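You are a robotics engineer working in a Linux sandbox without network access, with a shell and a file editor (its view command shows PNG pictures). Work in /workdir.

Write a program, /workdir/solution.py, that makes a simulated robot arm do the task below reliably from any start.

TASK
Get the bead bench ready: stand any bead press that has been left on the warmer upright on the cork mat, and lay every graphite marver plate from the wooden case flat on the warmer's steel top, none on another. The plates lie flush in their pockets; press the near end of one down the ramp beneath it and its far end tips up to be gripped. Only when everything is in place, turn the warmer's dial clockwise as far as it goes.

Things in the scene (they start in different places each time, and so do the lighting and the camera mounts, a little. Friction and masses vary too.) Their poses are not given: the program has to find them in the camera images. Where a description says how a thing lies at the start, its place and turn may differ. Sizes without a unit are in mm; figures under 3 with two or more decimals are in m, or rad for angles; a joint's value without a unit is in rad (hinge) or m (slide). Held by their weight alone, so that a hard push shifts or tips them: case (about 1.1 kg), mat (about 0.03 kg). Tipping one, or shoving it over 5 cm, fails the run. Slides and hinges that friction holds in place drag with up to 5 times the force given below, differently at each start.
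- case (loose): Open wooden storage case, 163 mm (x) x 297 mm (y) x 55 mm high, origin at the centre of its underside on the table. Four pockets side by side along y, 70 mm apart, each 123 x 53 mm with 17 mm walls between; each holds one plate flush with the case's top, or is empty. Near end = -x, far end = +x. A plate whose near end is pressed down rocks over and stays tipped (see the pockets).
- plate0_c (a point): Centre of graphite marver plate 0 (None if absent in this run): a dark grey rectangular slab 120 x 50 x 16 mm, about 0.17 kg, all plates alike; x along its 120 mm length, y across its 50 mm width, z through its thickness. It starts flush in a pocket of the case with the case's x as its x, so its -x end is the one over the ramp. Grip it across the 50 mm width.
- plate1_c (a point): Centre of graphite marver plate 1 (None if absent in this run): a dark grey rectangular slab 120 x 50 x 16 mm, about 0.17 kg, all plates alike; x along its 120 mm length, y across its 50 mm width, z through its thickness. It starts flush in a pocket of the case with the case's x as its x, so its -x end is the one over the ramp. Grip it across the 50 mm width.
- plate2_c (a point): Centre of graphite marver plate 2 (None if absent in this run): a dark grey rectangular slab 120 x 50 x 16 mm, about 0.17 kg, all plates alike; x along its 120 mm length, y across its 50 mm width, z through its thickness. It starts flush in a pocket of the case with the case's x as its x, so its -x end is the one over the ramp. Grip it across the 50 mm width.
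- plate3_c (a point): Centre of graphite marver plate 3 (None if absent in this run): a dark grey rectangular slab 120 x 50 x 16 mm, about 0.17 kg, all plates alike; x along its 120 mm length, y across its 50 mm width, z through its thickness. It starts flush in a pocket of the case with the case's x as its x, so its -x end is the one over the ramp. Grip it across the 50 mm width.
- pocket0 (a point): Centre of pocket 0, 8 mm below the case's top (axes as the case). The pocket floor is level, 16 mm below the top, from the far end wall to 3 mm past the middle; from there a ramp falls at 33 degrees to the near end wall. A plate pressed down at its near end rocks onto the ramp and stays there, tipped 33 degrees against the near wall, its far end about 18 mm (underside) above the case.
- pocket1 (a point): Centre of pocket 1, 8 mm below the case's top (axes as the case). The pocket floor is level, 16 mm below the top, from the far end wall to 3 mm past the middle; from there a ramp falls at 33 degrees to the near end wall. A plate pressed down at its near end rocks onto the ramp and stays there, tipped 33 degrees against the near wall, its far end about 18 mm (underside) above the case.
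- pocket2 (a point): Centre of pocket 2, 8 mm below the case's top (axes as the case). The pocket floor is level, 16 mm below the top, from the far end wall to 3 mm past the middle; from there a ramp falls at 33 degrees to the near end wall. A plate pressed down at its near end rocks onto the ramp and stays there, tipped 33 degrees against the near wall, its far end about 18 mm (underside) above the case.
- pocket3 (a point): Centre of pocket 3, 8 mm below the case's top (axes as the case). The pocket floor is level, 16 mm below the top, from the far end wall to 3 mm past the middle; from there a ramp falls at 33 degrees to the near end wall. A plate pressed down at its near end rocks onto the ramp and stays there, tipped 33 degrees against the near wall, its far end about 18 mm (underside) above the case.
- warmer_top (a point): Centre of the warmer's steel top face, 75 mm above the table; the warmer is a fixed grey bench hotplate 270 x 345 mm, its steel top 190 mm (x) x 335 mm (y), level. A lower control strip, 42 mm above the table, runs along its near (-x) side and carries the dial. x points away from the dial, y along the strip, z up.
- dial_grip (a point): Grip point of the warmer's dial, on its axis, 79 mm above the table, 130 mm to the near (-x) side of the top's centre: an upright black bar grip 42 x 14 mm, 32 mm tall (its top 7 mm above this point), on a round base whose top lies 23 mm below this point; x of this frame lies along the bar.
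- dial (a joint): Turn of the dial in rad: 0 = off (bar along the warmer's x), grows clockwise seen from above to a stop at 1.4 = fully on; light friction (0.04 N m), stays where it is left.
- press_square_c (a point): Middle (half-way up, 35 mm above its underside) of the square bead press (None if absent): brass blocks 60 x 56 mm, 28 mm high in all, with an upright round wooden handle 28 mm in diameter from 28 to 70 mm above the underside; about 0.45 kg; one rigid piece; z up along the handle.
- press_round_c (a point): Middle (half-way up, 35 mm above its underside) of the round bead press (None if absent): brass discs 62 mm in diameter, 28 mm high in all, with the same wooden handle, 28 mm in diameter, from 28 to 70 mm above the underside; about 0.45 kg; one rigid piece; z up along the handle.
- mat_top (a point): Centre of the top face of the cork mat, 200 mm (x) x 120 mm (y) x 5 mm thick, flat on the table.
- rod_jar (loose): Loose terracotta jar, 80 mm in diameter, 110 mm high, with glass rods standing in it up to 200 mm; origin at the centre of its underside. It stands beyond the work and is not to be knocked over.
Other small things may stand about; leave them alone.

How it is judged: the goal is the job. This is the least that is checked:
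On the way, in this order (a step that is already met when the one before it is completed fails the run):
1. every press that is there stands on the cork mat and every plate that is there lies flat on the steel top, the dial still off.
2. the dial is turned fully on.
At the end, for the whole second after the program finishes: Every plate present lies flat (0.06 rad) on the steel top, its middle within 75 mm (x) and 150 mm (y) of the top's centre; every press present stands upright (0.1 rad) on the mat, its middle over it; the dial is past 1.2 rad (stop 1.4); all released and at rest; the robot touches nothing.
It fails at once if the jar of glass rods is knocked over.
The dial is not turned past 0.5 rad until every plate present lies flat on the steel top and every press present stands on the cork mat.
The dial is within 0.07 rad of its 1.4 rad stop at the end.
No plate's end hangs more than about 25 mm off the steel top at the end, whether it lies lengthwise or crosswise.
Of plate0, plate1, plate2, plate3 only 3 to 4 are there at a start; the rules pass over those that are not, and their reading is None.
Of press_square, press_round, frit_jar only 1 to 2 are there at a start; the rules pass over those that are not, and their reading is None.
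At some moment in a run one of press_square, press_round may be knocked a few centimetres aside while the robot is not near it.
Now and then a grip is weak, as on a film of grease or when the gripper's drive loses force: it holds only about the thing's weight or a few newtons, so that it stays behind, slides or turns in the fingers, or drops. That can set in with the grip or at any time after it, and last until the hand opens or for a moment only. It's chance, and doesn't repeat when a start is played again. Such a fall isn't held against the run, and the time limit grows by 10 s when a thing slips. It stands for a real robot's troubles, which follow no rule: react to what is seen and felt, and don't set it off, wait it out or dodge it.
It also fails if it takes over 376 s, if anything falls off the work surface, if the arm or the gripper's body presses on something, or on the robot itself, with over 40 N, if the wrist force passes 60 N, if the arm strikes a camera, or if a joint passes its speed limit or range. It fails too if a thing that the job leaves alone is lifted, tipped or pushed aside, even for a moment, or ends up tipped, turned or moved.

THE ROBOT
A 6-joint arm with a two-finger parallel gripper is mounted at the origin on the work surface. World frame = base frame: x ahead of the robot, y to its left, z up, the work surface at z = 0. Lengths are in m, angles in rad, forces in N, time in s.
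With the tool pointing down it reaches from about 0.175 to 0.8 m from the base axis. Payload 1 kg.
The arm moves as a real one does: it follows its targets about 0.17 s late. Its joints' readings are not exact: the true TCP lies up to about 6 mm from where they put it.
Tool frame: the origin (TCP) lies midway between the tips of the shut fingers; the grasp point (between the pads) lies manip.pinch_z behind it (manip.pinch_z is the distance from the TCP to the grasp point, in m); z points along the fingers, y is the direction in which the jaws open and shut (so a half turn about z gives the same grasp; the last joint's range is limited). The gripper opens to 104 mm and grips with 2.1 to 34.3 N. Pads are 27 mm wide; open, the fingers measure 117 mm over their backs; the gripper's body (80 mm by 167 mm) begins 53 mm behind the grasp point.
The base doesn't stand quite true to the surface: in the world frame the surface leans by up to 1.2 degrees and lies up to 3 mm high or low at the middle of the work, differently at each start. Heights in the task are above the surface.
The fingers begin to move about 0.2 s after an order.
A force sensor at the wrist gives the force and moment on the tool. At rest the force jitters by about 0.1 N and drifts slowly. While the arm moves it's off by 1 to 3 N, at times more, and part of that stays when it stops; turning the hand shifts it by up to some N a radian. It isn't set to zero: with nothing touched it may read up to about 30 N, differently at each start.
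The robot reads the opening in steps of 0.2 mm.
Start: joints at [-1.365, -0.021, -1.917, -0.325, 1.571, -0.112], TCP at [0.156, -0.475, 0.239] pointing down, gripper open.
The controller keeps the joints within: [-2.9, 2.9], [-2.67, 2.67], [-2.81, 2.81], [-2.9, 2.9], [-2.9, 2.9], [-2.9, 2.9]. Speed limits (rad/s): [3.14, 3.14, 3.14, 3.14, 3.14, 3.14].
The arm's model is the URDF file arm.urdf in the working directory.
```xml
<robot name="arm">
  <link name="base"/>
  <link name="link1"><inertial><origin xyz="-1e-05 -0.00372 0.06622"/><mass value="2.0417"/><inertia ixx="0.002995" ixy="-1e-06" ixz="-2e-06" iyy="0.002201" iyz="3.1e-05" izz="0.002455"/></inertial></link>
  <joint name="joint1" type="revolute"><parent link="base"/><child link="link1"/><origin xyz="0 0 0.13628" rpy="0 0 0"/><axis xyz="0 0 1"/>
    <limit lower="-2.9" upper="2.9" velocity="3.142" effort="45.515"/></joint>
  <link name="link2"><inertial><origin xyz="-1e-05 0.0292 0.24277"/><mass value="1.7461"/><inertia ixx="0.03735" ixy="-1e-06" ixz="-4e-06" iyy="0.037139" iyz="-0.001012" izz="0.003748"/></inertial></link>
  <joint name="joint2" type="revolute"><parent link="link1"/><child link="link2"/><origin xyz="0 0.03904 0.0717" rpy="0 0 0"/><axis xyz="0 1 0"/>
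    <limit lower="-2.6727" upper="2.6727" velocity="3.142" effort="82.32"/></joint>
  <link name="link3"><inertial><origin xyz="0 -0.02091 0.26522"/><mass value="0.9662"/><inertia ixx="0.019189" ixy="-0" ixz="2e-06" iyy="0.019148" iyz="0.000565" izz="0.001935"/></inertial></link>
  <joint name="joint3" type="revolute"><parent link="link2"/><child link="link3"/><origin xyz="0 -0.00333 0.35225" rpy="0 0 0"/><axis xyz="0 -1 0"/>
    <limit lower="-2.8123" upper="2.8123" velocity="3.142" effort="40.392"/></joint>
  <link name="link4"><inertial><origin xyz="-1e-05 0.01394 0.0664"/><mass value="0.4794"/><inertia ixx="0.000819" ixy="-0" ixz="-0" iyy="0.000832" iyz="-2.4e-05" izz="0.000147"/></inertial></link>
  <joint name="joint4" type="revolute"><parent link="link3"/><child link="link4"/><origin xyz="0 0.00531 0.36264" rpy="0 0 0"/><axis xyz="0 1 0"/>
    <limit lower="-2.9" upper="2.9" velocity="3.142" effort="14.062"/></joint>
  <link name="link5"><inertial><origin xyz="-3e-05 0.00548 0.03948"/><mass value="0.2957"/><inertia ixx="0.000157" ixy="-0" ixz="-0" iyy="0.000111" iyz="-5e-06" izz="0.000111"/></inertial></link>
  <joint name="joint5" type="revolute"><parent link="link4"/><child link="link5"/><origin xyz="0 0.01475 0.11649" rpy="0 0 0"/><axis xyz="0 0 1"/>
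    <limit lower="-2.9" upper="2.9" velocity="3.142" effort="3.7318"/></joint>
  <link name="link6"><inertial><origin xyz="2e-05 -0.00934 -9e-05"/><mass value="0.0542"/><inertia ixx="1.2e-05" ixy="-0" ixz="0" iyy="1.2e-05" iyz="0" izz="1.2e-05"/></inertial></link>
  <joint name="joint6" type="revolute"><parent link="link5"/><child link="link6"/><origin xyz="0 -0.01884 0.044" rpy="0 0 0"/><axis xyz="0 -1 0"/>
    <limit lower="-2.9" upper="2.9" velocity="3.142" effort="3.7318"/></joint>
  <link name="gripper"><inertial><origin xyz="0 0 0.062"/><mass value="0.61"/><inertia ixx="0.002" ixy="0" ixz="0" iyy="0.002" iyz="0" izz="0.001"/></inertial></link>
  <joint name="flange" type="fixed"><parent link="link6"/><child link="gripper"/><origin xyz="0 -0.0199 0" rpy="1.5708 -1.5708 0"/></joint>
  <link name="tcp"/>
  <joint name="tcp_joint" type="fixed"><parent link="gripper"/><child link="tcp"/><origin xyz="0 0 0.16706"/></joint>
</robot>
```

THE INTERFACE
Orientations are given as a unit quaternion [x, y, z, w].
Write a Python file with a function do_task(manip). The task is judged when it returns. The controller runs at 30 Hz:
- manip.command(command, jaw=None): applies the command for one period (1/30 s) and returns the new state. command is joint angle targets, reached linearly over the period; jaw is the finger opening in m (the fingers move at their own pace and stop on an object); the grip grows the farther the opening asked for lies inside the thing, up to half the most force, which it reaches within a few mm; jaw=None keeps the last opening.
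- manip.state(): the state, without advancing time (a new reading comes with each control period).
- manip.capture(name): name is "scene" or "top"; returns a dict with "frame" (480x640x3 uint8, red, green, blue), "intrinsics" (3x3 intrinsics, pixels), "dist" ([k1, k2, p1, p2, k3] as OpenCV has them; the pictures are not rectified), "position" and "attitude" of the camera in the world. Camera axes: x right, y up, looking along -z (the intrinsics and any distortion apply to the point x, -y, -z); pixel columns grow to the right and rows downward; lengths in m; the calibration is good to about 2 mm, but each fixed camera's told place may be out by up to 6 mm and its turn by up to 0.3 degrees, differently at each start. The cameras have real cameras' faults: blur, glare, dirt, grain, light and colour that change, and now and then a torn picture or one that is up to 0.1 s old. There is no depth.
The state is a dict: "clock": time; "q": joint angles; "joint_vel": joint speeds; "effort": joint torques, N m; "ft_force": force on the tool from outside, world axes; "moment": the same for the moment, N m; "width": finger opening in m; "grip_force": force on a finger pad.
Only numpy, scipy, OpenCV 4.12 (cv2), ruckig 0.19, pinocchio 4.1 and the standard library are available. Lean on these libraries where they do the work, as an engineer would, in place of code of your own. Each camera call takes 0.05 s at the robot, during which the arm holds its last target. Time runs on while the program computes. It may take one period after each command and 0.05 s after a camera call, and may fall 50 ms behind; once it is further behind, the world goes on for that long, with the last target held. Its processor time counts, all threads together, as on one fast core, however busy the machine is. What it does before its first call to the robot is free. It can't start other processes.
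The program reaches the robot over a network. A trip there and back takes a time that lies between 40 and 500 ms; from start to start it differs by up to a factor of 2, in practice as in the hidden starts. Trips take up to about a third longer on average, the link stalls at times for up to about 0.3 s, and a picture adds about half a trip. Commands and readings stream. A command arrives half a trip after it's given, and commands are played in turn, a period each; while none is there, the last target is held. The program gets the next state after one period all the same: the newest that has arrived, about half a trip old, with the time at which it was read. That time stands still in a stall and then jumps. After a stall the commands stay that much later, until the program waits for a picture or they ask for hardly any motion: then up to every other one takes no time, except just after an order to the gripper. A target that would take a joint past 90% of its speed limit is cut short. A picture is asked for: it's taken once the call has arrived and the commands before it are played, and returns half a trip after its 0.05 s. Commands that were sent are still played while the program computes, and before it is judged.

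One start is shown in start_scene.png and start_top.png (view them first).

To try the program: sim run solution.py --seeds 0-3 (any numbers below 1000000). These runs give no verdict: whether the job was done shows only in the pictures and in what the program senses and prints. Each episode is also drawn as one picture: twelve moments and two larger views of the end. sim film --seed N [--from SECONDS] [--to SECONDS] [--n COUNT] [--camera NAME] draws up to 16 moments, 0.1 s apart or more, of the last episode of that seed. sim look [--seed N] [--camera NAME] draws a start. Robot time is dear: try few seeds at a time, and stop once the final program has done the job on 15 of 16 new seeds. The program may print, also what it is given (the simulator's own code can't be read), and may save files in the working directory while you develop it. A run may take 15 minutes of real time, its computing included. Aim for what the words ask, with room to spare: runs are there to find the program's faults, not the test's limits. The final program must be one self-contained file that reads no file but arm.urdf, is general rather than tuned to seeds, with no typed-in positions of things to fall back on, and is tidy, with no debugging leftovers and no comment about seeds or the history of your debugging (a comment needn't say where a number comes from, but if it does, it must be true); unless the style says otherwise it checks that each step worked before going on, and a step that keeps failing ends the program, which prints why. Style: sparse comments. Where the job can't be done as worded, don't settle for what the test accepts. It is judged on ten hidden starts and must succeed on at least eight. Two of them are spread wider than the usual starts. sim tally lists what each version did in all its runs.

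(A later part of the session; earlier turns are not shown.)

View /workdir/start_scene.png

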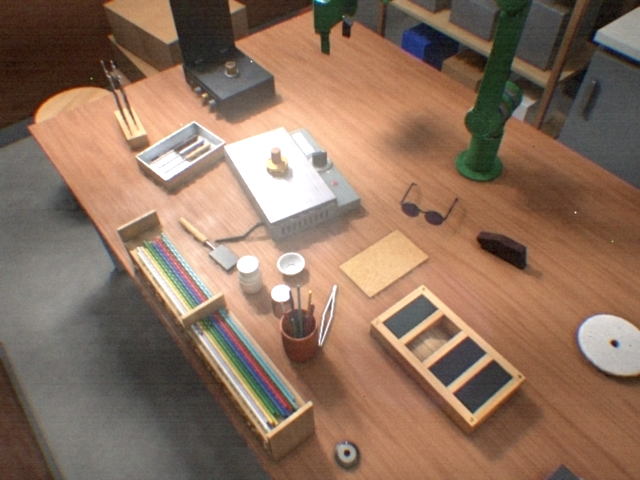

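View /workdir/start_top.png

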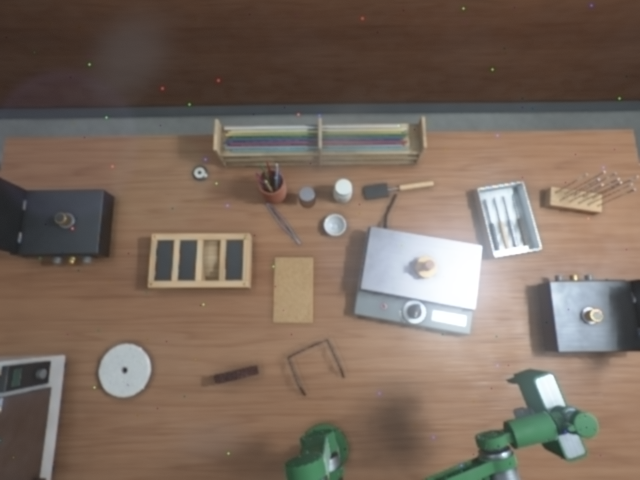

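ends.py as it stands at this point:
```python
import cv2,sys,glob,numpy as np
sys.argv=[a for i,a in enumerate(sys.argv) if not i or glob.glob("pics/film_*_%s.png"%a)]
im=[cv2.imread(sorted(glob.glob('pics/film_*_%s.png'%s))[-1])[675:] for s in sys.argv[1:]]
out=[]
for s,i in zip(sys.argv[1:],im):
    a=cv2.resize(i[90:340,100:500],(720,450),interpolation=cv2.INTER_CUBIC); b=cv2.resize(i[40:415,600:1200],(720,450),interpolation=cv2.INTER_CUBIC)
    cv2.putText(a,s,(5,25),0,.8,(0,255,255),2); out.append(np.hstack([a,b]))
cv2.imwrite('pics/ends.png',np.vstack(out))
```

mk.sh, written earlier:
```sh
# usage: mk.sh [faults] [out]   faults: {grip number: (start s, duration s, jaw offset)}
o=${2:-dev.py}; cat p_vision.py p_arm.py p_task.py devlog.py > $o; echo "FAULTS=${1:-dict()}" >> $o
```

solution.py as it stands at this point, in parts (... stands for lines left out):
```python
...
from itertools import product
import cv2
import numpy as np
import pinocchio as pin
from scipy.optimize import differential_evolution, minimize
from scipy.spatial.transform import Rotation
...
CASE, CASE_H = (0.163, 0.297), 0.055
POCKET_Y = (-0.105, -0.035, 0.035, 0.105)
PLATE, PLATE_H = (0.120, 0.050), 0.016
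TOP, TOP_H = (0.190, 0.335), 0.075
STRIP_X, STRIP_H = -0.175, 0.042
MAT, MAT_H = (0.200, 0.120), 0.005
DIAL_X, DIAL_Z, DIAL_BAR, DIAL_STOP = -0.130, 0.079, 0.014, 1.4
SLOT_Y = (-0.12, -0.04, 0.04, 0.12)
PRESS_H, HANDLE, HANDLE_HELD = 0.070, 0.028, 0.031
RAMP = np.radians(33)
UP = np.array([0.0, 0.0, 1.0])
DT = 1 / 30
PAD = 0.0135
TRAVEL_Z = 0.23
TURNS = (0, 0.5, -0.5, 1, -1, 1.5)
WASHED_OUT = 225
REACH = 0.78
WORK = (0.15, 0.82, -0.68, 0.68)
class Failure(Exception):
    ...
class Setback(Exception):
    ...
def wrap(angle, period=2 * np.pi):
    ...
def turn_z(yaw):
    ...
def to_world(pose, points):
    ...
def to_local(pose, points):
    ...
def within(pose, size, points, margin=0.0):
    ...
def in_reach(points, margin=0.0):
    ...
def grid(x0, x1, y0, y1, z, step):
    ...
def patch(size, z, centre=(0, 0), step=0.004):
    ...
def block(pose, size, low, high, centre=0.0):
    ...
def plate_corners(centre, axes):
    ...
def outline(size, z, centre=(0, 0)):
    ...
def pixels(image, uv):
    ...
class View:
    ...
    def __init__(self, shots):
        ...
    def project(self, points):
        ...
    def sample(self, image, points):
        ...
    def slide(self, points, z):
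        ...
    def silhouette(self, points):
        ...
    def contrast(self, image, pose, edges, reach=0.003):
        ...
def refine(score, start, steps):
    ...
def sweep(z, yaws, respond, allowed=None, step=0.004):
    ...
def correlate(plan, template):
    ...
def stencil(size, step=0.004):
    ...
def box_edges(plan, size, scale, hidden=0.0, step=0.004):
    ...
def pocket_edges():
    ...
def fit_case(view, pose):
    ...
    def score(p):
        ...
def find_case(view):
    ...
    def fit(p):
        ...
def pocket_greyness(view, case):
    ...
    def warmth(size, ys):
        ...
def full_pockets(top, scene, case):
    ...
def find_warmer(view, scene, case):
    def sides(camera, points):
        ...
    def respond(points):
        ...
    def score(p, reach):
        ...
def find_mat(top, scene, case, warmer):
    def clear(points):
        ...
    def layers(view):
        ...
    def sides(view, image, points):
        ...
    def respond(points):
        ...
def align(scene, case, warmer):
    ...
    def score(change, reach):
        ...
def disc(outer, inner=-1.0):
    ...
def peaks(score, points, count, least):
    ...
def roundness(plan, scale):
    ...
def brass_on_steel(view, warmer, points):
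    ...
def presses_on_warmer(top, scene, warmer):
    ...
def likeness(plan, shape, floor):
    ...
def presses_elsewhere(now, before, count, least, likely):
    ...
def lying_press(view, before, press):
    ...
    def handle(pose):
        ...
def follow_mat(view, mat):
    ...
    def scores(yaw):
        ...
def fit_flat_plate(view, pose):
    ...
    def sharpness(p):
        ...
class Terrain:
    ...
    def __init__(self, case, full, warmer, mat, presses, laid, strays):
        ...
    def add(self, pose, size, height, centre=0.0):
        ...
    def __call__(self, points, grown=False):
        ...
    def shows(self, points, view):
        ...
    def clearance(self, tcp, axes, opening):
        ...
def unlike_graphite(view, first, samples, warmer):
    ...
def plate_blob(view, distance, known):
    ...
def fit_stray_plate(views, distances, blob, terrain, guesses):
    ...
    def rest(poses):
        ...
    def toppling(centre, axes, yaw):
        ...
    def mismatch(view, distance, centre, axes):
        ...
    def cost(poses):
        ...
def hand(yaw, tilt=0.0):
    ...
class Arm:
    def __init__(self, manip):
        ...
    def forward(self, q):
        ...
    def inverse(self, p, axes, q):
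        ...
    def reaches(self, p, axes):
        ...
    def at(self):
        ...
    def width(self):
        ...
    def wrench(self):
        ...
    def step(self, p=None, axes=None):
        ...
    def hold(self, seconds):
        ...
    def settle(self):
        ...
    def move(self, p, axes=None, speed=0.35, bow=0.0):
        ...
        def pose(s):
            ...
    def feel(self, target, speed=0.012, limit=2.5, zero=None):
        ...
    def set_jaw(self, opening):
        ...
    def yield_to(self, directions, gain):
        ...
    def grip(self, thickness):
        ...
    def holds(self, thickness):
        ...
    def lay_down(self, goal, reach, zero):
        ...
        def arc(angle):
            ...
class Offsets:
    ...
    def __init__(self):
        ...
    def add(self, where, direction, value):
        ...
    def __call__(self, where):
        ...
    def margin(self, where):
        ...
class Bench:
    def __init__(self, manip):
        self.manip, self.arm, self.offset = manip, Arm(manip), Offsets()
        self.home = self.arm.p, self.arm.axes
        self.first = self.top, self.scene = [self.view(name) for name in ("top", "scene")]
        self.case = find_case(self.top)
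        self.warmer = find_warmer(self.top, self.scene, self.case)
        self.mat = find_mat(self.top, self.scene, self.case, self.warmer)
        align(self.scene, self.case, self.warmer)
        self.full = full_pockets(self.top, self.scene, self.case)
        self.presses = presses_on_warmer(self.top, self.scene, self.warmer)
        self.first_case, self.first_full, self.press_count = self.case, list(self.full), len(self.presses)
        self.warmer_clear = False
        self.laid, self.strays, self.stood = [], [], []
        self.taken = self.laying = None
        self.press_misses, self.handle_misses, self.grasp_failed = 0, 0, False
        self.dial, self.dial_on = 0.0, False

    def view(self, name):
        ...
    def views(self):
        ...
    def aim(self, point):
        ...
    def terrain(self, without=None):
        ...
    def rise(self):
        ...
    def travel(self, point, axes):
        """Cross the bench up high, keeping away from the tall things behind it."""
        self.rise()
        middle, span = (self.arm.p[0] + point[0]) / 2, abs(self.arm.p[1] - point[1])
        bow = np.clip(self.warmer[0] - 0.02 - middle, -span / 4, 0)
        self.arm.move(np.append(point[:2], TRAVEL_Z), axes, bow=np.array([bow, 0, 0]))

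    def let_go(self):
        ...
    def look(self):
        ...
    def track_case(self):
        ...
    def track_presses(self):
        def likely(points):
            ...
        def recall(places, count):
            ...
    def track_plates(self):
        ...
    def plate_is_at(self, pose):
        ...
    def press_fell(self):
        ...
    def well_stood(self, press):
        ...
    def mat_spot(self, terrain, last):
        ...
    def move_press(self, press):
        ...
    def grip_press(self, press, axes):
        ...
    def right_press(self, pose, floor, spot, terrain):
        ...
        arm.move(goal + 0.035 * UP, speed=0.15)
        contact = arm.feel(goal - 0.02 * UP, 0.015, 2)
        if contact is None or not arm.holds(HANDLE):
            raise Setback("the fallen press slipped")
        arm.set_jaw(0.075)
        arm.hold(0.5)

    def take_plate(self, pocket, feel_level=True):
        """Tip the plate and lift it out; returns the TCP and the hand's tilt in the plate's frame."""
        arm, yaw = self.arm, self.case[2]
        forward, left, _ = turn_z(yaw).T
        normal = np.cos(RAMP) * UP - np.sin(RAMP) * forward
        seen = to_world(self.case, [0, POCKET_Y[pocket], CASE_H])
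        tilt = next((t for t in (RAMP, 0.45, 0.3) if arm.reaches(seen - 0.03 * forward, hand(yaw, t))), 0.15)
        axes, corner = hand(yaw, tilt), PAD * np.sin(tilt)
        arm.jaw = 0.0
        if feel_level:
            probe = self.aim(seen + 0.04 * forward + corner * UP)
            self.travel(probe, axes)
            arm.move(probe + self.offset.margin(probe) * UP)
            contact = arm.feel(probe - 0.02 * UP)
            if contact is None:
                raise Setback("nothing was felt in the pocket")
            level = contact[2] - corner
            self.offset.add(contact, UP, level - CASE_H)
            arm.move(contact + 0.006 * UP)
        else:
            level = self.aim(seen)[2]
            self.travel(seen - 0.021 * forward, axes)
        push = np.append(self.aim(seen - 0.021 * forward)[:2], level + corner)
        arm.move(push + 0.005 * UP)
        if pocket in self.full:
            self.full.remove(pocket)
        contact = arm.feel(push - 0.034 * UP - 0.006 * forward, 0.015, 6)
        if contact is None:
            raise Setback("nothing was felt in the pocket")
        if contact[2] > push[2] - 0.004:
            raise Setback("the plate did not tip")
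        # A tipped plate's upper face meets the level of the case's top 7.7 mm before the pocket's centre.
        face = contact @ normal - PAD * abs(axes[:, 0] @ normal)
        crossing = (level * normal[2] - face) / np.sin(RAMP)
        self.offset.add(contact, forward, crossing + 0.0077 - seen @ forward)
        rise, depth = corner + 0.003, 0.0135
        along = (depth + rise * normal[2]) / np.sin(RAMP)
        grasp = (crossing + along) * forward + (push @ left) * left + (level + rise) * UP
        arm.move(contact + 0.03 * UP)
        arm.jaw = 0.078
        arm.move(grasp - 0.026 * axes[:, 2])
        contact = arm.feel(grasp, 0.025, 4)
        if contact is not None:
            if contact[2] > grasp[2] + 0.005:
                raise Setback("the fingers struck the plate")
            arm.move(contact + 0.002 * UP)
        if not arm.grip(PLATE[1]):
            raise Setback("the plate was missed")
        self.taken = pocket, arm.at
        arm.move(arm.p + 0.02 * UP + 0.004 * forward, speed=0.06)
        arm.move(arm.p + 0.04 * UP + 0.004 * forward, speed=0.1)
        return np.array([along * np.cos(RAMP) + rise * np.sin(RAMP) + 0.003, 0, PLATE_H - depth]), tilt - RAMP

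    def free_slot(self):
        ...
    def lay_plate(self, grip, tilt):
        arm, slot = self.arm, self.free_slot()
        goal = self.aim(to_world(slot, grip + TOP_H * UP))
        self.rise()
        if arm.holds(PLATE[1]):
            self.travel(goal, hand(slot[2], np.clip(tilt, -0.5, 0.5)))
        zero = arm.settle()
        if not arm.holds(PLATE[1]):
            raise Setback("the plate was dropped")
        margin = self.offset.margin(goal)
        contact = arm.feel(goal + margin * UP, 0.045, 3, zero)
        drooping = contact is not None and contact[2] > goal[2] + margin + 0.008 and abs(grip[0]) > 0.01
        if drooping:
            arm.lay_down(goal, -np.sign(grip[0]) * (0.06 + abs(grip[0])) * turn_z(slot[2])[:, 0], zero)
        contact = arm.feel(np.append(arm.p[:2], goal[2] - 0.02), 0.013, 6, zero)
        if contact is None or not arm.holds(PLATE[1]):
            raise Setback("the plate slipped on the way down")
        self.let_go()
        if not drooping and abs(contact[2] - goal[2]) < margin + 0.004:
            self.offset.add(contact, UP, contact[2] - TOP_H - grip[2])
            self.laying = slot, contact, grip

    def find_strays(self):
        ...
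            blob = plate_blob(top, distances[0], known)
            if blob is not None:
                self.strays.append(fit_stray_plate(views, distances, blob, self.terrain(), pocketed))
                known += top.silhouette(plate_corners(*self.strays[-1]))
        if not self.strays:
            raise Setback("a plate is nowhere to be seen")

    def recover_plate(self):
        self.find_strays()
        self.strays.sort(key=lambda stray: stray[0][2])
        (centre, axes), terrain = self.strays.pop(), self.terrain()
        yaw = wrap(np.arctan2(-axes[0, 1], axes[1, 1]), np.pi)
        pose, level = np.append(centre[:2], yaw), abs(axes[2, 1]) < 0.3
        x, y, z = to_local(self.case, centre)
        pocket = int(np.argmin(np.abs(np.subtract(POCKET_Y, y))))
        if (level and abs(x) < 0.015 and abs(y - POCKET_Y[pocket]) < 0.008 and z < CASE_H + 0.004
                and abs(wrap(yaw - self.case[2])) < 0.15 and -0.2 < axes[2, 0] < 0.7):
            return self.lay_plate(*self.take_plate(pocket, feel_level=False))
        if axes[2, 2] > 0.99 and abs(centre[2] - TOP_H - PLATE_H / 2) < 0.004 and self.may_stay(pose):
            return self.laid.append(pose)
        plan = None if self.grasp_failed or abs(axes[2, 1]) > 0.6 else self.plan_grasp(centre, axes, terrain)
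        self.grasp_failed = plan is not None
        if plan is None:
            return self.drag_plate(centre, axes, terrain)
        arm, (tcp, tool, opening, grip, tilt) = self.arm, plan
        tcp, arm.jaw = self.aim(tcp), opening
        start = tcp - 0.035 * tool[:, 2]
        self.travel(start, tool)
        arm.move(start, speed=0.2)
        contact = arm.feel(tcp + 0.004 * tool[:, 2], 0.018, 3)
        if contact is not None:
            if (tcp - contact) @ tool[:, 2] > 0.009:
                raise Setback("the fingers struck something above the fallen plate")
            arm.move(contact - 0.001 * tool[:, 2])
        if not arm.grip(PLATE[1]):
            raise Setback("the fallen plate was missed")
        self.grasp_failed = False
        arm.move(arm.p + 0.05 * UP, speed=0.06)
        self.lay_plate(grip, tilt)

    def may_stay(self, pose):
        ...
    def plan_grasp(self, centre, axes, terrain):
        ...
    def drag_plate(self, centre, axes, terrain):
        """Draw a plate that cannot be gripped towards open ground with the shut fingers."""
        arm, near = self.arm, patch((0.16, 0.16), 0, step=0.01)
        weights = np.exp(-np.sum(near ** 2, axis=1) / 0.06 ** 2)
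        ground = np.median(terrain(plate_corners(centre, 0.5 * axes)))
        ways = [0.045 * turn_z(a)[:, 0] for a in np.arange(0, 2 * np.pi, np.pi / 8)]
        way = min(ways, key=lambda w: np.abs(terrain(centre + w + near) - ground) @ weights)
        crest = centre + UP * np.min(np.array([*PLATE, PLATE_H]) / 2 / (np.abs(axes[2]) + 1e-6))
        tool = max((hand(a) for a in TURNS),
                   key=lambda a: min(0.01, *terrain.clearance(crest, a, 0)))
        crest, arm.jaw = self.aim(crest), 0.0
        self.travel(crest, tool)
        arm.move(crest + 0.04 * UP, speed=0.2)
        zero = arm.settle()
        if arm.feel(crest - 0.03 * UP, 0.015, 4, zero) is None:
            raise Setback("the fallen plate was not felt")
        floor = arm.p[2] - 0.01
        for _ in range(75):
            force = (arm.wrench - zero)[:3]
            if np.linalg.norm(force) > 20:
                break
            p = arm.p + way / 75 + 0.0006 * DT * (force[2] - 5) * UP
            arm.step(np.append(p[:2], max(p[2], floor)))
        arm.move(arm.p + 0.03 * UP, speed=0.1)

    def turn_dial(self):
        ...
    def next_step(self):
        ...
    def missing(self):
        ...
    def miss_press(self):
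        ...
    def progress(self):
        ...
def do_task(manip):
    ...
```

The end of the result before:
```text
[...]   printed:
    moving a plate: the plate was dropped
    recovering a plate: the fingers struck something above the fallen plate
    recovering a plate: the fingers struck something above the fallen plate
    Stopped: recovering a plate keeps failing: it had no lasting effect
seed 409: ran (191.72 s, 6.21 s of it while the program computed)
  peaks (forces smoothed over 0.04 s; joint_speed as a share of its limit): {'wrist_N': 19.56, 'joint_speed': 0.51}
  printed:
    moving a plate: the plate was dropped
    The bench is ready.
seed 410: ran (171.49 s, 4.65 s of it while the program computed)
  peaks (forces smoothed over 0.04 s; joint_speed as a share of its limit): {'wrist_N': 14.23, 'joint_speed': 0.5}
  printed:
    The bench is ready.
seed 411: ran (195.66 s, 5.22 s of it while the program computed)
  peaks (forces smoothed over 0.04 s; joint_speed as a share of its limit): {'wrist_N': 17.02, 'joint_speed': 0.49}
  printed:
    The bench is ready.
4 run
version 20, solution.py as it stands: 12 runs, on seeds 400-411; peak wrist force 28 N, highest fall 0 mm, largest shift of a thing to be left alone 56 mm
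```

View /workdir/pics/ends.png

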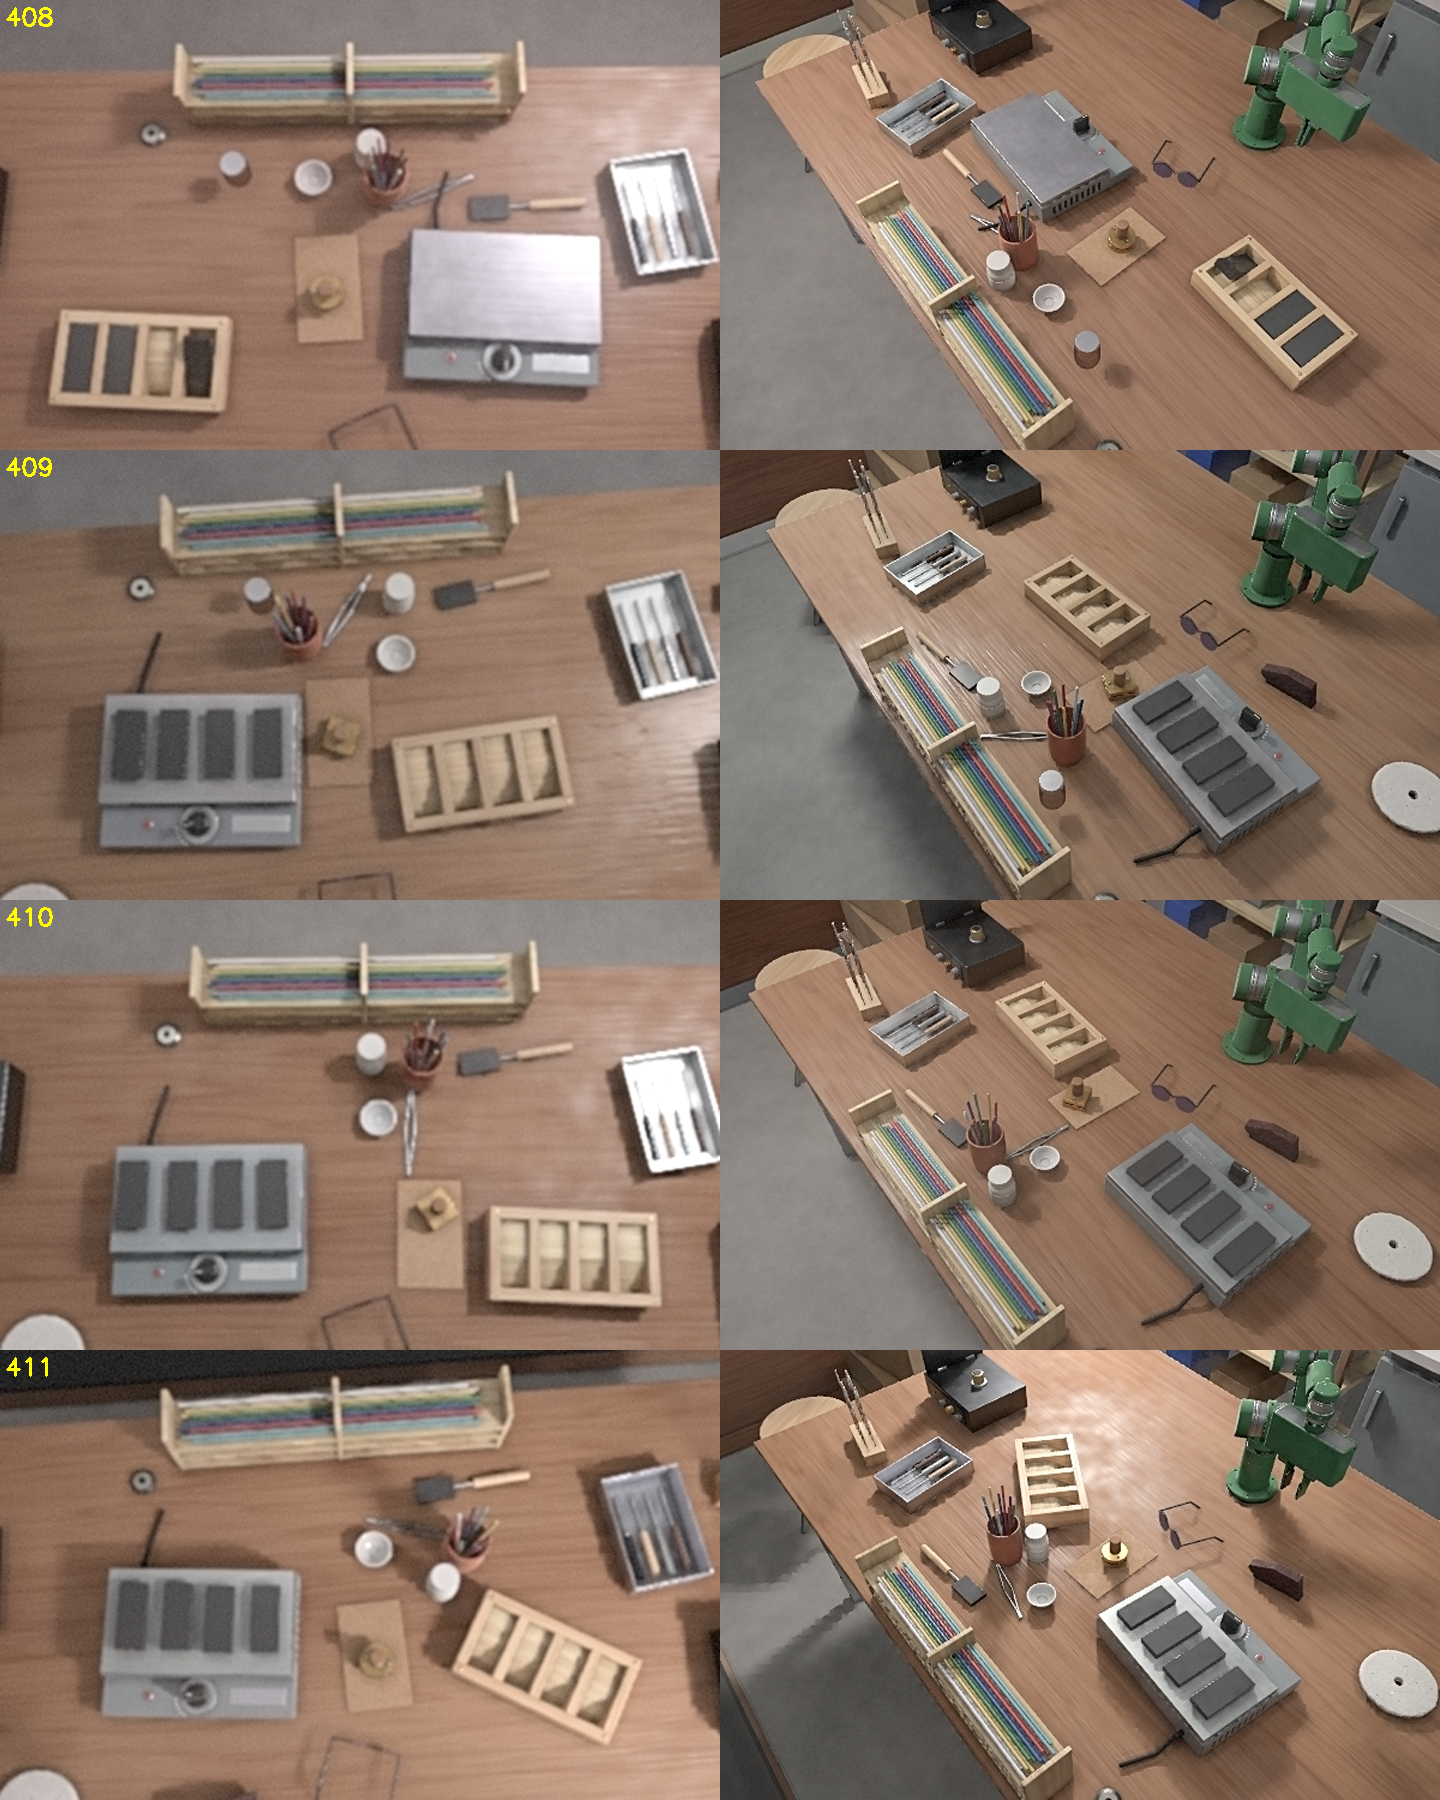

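```bash
cd /workdir && sim film --seed 408 --from 60 --to 110 --n 16; sim film --seed 408 --from 60 --to 110 --n 4 --camera top; ls -t pics | head -4
```

```bash
cd /workdir && cp $(ls -t pics/film_*_408.png | head -1) pics/f408.png
```

View /workdir/pics/f408.png

```text
picture: /workdir/pics/part_4_408.png
picture: /workdir/pics/part_5_408.png
part_5_408.png
part_4_408.png
ends.png
film_82_411.png
```

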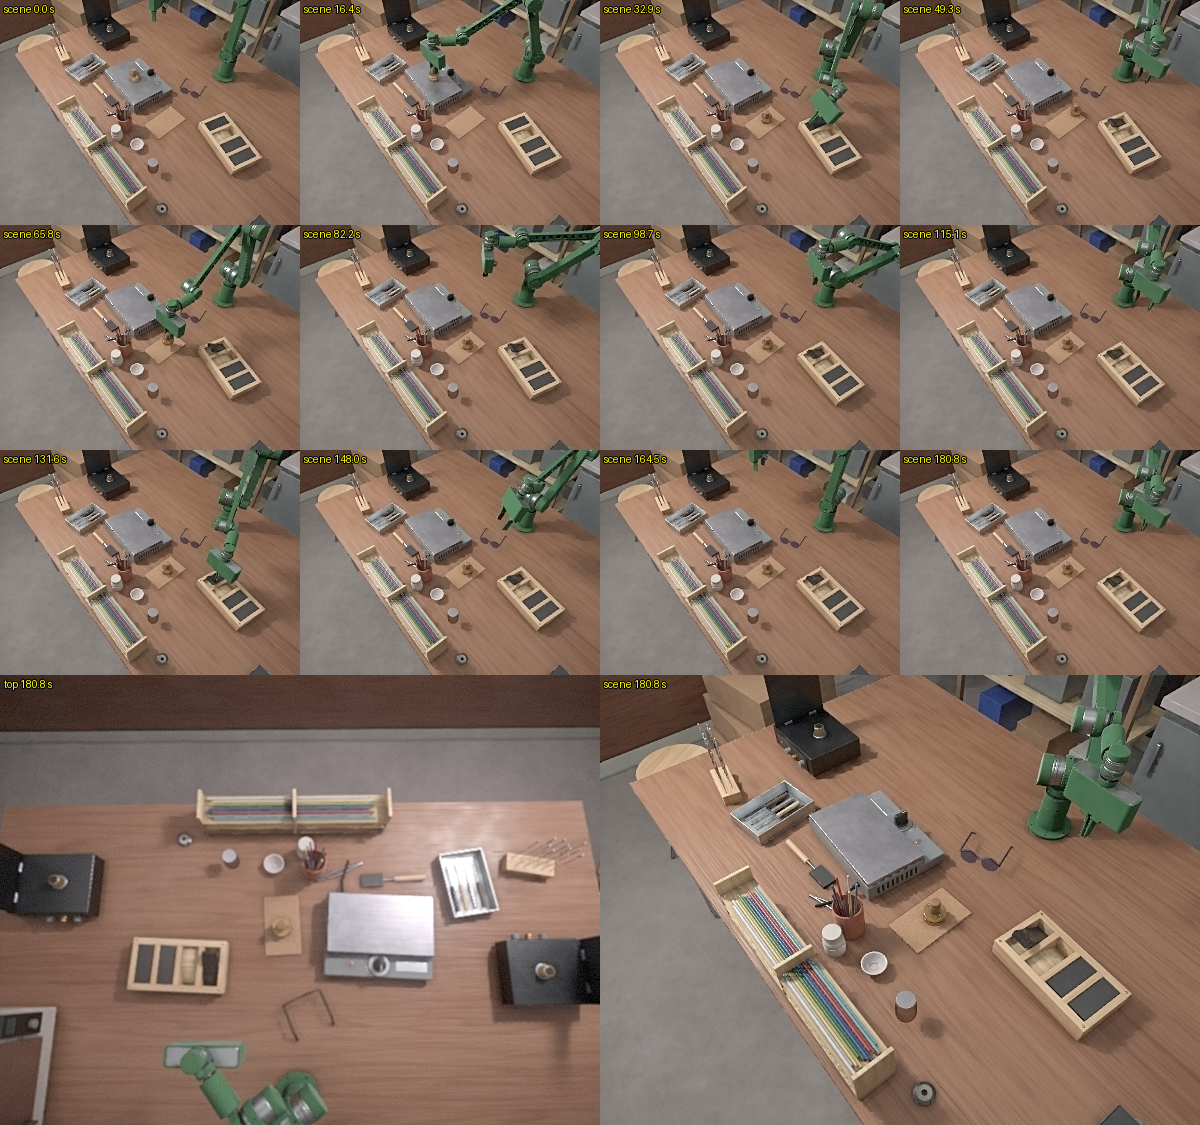

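```bash
cd /workdir && cp solution.py v20.py && python - <<'E'
s=open('p_task.py').read()
def rep(a,b):
    global s
    assert s.count(a)==1,a
    s=s.replace(a,b)
rep("self.taken = self.laying = None","self.taken = self.laying = self.source = None")
rep("self.press_misses, self.handle_misses, self.grasp_failed = 0, 0, False","self.press_misses = self.handle_misses = self.case_drags = 0\n        self.tried = set()")
rep("def take_plate(self, pocket, feel_level=True):","def take_plate(self, pocket, fresh=True):")
rep("        if feel_level:\n","        if fresh:\n")
rep("""            arm.move(contact + 0.006 * UP)
        else:
            level = self.aim(seen)[2]
            self.travel(seen - 0.021 * forward, axes)
        push = np.append(self.aim(seen - 0.021 * forward)[:2], level + corner)
        arm.move(push + 0.005 * UP)
        if pocket in self.full:
            self.full.remove(pocket)
""","""            arm.move(contact + 0.006 * UP)
        else:
            level = self.aim(seen)[2]
        push = np.append(self.aim(seen - 0.021 * forward)[:2], level + corner)
        if fresh:
            arm.move(push + 0.005 * UP)
            self.full.remove(pocket)
            self.source = pocket
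        else:
            self.travel(push, axes)
            arm.move(push + 0.09 * UP)
            if arm.feel(push + 0.005 * UP, 0.04, 4) is not None:
                raise Setback("something lies over the pocket")
""")
rep("""        self.offset.add(contact, forward, crossing + 0.0077 - seen @ forward)
""","""        if fresh:
            self.offset.add(contact, forward, crossing + 0.0077 - seen @ forward)
        elif abs(crossing + 0.0077 - self.aim(seen) @ forward) > 0.015:
            raise Setback("the plate is not seated in its pocket")
""")
rep("        self.taken = pocket, arm.at\n","        self.taken, self.source = (pocket, arm.at), pocket\n")
rep("""        self.rise()
        if arm.holds(PLATE[1]):
""","""        self.tried.clear()
        self.rise()
        if arm.holds(PLATE[1]):
            self.source = None
""")
i=s.index("    def recover_plate(self):"); j=s.index("        tcp, arm.jaw = self.aim(tcp), opening")
s=s[:i]+'''    def retake_plate(self, pocket):
        self.source = None
        self.tried.add("pocket")
        self.lay_plate(*self.take_plate(pocket, fresh=False))

    def recover_plate(self):
        """A plate lost over its pocket has most likely slid back in, so that is felt for first."""
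        if self.source is not None:
            return self.retake_plate(self.source)
        self.find_strays()
        self.strays.sort(key=lambda stray: stray[0][2])
        (centre, axes), terrain = self.strays.pop(), self.terrain()
        pose = np.append(centre[:2], wrap(np.arctan2(-axes[0, 1], axes[1, 1]), np.pi))
        if axes[2, 2] > 0.99 and abs(centre[2] - TOP_H - PLATE_H / 2) < 0.004 and self.may_stay(pose):
            return self.laid.append(pose)
        sunk = within(self.case, CASE, centre) and plate_corners(centre, axes)[:, 2].min() < CASE_H - 0.006
        if sunk and "pocket" not in self.tried:
            y = to_local(self.case, centre)[1]
            return self.retake_plate(min(set(range(4)) - set(self.full), key=lambda k: abs(POCKET_Y[k] - y)))
        plan = None if "grasp" in self.tried or abs(axes[2, 1]) > 0.6 else self.plan_grasp(centre, axes, terrain)
        if plan is None:
            self.tried.clear()
            return self.drag_plate(centre, axes, terrain)
        self.tried.add("grasp")
        arm, (tcp, tool, opening, grip, tilt) = self.arm, plan
'''+s[j:]
rep("        self.grasp_failed = False\n","")
rep("""        crest = centre + UP""","""        if within(self.case, CASE, centre):
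            # A plate caught in a pocket takes the case with it, so only two short pulls are risked.
            way, self.case_drags = way / 3, self.case_drags + 1
            if self.case_drags > 2:
                raise Setback("the fallen plate is caught in the case")
        crest = centre + UP""")
open('p_task.py','w').write(s)
E
grep -n "grasp_failed\|feel_level" p_*.py; sh mk.sh '{2:(0.3,3,0.002),4:(100,1,0.003),6:(170,1,0.004)}'; sim run dev.py --seeds 408,409 | grep -v -e align -e pockets -e ' peak ' -e ' warmer ' -e presses -e ' de '; python ends.py 408 409; sim tally | tail -2
```

View /workdir/pics/ends.png

```text
seed 408: ran (243.72 s, 9.32 s of it while the program computed)
  peaks (forces smoothed over 0.04 s; joint_speed as a share of its limit): {'wrist_N': 17.32, 'joint_speed': 0.54}
  printed:
    data/run_7260467393.pkl
       0.0 [0.371, 0.3387, -0.2303] [0.5174, -0.2794, -0.0631] [0.5265, 0.0392, 0.05] [0, 2, 3]
       9.4 handle top [0.0009, -0.0005, -0.0026]
      15.0 grip 0.0276 17.1549 [0.648, 0.5462, -0.0312, 0.1155, -0.0511, -0.0027]
      16.1 weight 3.4899
      23.4 press down [0.001, -0.0, 0.0041] 0.0276
      37.1 level 0.0023 x -0.0022 tilt 0.576
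      41.3 recentre -2.5039 0.0118
      43.2 FAULT 2 (0.3, 3, 0.002)
      43.6 grip 0.0503 0.2837 [0.3465, 0.1114, -0.0743, -0.0228, -0.0342, -0.0092]
      45.6 grip 0.0499 17.1139 [0.6973, 0.2306, 0.0467, -0.0008, -0.0157, -0.0007]
      57.1 down [0.0006, -0.0014, -0.0071] 0.0499
      61.3 seen [0.0074, -0.0002] [-0.0087, 0.0003, -0.0227] 0.7738
      68.5 handle top [0.0006, -0.0001, -0.0001]
      74.1 grip 0.0276 17.1067 [-0.2553, -1.0528, 0.1149, -0.1435, -0.0035, -0.0207]
      75.3 weight 3.9773
      80.9 press down [0.0009, -0.0, 0.001] 0.0276
      95.0 level 0.0055 x -0.0028 tilt 0.576
     100.3 grip 0.0501 17.0274 [0.5871, 0.5428, 0.2569, 0.0381, -0.0795, 0.0306]
     111.1 down [0.0012, -0.0009, 0.0013] 0.0501
     115.5 seen [0.0069, 0.0016] [0.0016, -0.001, -0.0359] 0.674
     126.7 level 0.0069 x -0.0032 tilt 0.576
     132.0 grip 0.0501 17.0113 [0.7725, 0.1403, 0.4787, 0.0272, -0.09, 0.0331]
     133.6 FAULT 6 (170, 1, 0.004)
     137.7 moving a plate: the plate was dropped
     144.2 blobs [0.385, 0.399, 0.4479] [0.336, 0.3995, 0.4481] [0.266, 0.4003, 0.4486] [0.175, 0.4005, 0.4499]
     154.9 recovering a plate: something lies over the pocket
     164.5 blobs [0.385, 0.4001, 0.4484] [0.336, 0.3999, 0.4486] [0.266, 0.4007, 0.4492] [0.175, 0.4014, 0.4504]
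     173.2 drag [-0.0, -0.015, 0.0]
     187.7 blobs [0.3506, 0.4002, 0.4457] [0.336, 0.4003, 0.4458] [0.266, 0.3999, 0.4464] [0.175, 0.4007, 0.4472]
     201.1 level 0.0062 x -0.0028 tilt 0.576
     206.6 grip 0.0503 16.8962 [0.171, 0.125, 0.6765, 0.0366, -0.093, 0.0333]
     217.0 down [0.0013, -0.0006, 0.0018] 0.0503
     221.1 seen [0.003, 0.0029] [0.0051, 0.0001, -0.0468] 0.6655
     230.2 grip 0.014 17.1518 [0.5915, 0.7605, 1.0538, 0.3092, -0.2394, 0.0629]
     235.5 dial 1.4236 0.0181
     236.2 torque 0.9549
     240.2 The bench is ready.
seed 409: ran (261.7 s, 9.02 s of it while the program computed)
  peaks (forces smoothed over 0.04 s; joint_speed as a share of its limit): {'wrist_N': 17.2, 'joint_speed': 0.51}
  printed:
    data/run_7260467393.pkl
       0.0 [0.4179, -0.2171, 0.0583] [0.5026, 0.2698, -0.0698] [0.5263, 0.0261, -0.05] [0, 1, 2, 3]
      11.0 handle top [0.0008, 0.0005, 0.0025]
      16.7 grip 0.0276 17.1485 [-0.8117, 0.4214, 0.6001, 0.04, 0.0997, 0.0004]
      17.8 weight 5.763
      24.7 press down [0.0011, 0.0001, 0.0034] 0.0276
      40.0 level -0.0006 x 0.0101 tilt 0.576
      45.2 FAULT 2 (0.3, 3, 0.002)
      45.6 grip 0.0499 17.0789 [0.2392, 0.2367, 0.2241, 0.0303, -0.0387, 0.019]
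      50.4 moving a plate: the plate was dropped
      59.6 blobs [0.2383, 0.4141, -0.1087] [0.2348, 0.416, -0.1084] [0.195, 0.4144, -0.109] [0.175, 0.4212, -0.1068]
      70.5 level -0.0006 x 0.0081 tilt 0.576
      75.8 grip 0.0501 17.0412 [0.0581, 0.1706, 0.0444, -0.0112, 0.0045, -0.0042]
      85.9 down [0.0004, 0.0006, 0.0038] 0.0499
      90.1 seen [0.0092, 0.0054] [0.0008, -0.0029, -0.0241] 0.569
     100.2 level -0.0003 x 0.0092 tilt 0.576
     105.4 grip 0.0501 17.008 [0.499, -0.8918, 0.0537, -0.0409, -0.0693, -0.0055]
     106.2 FAULT 4 (100, 1, 0.003)
     110.2 moving a plate: the plate was dropped
     119.2 blobs [0.3401, 0.4199, -0.1789] [0.336, 0.4201, -0.1792] [0.266, 0.4206, -0.1789] [0.175, 0.4211, -0.181] [0.0375, 0.5225, 0.4381] [0.0274, 0.5284, 0.4376] [0.0124, 0.4449, 0.4334]
     129.9 level -0.0004 x 0.0093 tilt 0.576
     135.2 grip 0.0499 17.0658 [0.068, 0.3589, 0.5118, 0.0427, -0.0494, 0.0281]
     144.9 down [0.0013, 0.0011, -0.0005] 0.0499
     149.0 seen [0.0098, 0.0054] [0.0008, 0.0015, -0.0207] 0.6083
     159.4 level -0.0 x 0.0093 tilt 0.576
     164.6 grip 0.0503 16.9739 [0.3168, -0.4639, -0.6565, -0.0543, -0.036, -0.0228]
     166.2 FAULT 6 (170, 1, 0.004)
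     169.4 moving a plate: the plate was dropped
     178.3 blobs [0.24, 0.4275, -0.251] [0.2123, 0.4246, -0.2504] [0.1929, 0.4239, -0.2508] [0.175, 0.431, -0.251] [0.0375, 0.5225, 0.4381] [0.0274, 0.5284, 0.4376] [0.0205, 0.4442, 0.433]
     189.0 level -0.0001 x 0.0088 tilt 0.576
     194.2 grip 0.0501 16.9997 [0.1998, -0.2688, -0.0944, -0.0624, -0.0417, -0.0122]
     203.9 down [0.0013, 0.0004, 0.0] 0.0501
     207.9 seen [0.0102, 0.0036] [0.0007, 0.0012, 0.0028] 0.5854
     218.6 level 0.0002 x 0.0094 tilt 0.576
     224.0 grip 0.0505 16.8754 [0.1248, -0.4017, 0.2109, -0.0476, -0.0506, -0.0288]
     233.7 down [0.0016, 0.0002, 0.0004] 0.0505
     237.6 seen [0.0098, 0.0026] [0.0016, 0.0, 0.023] 0.6099
     247.5 grip 0.014 17.1482 [-4.4001, 1.5527, 6.5237, 0.3102, 0.8266, 0.0025]
     252.8 dial 1.426 0.0181
     255.0 torque 0.8346
     258.3 The bench is ready.
seed 408 drawn, picture: /workdir/pics/film_84_408.png
seed 409 drawn, picture: /workdir/pics/film_84_409.png
2 run
version 20, solution.py as it stands: 12 runs, on seeds 400-411; peak wrist force 28 N, highest fall 0 mm, largest shift of a thing to be left alone 56 mm
version 21, dev.py: 2 runs, on seeds 408-409; peak wrist force 17 N, highest fall 65 mm, largest shift of a thing to be left alone 6 mm
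```

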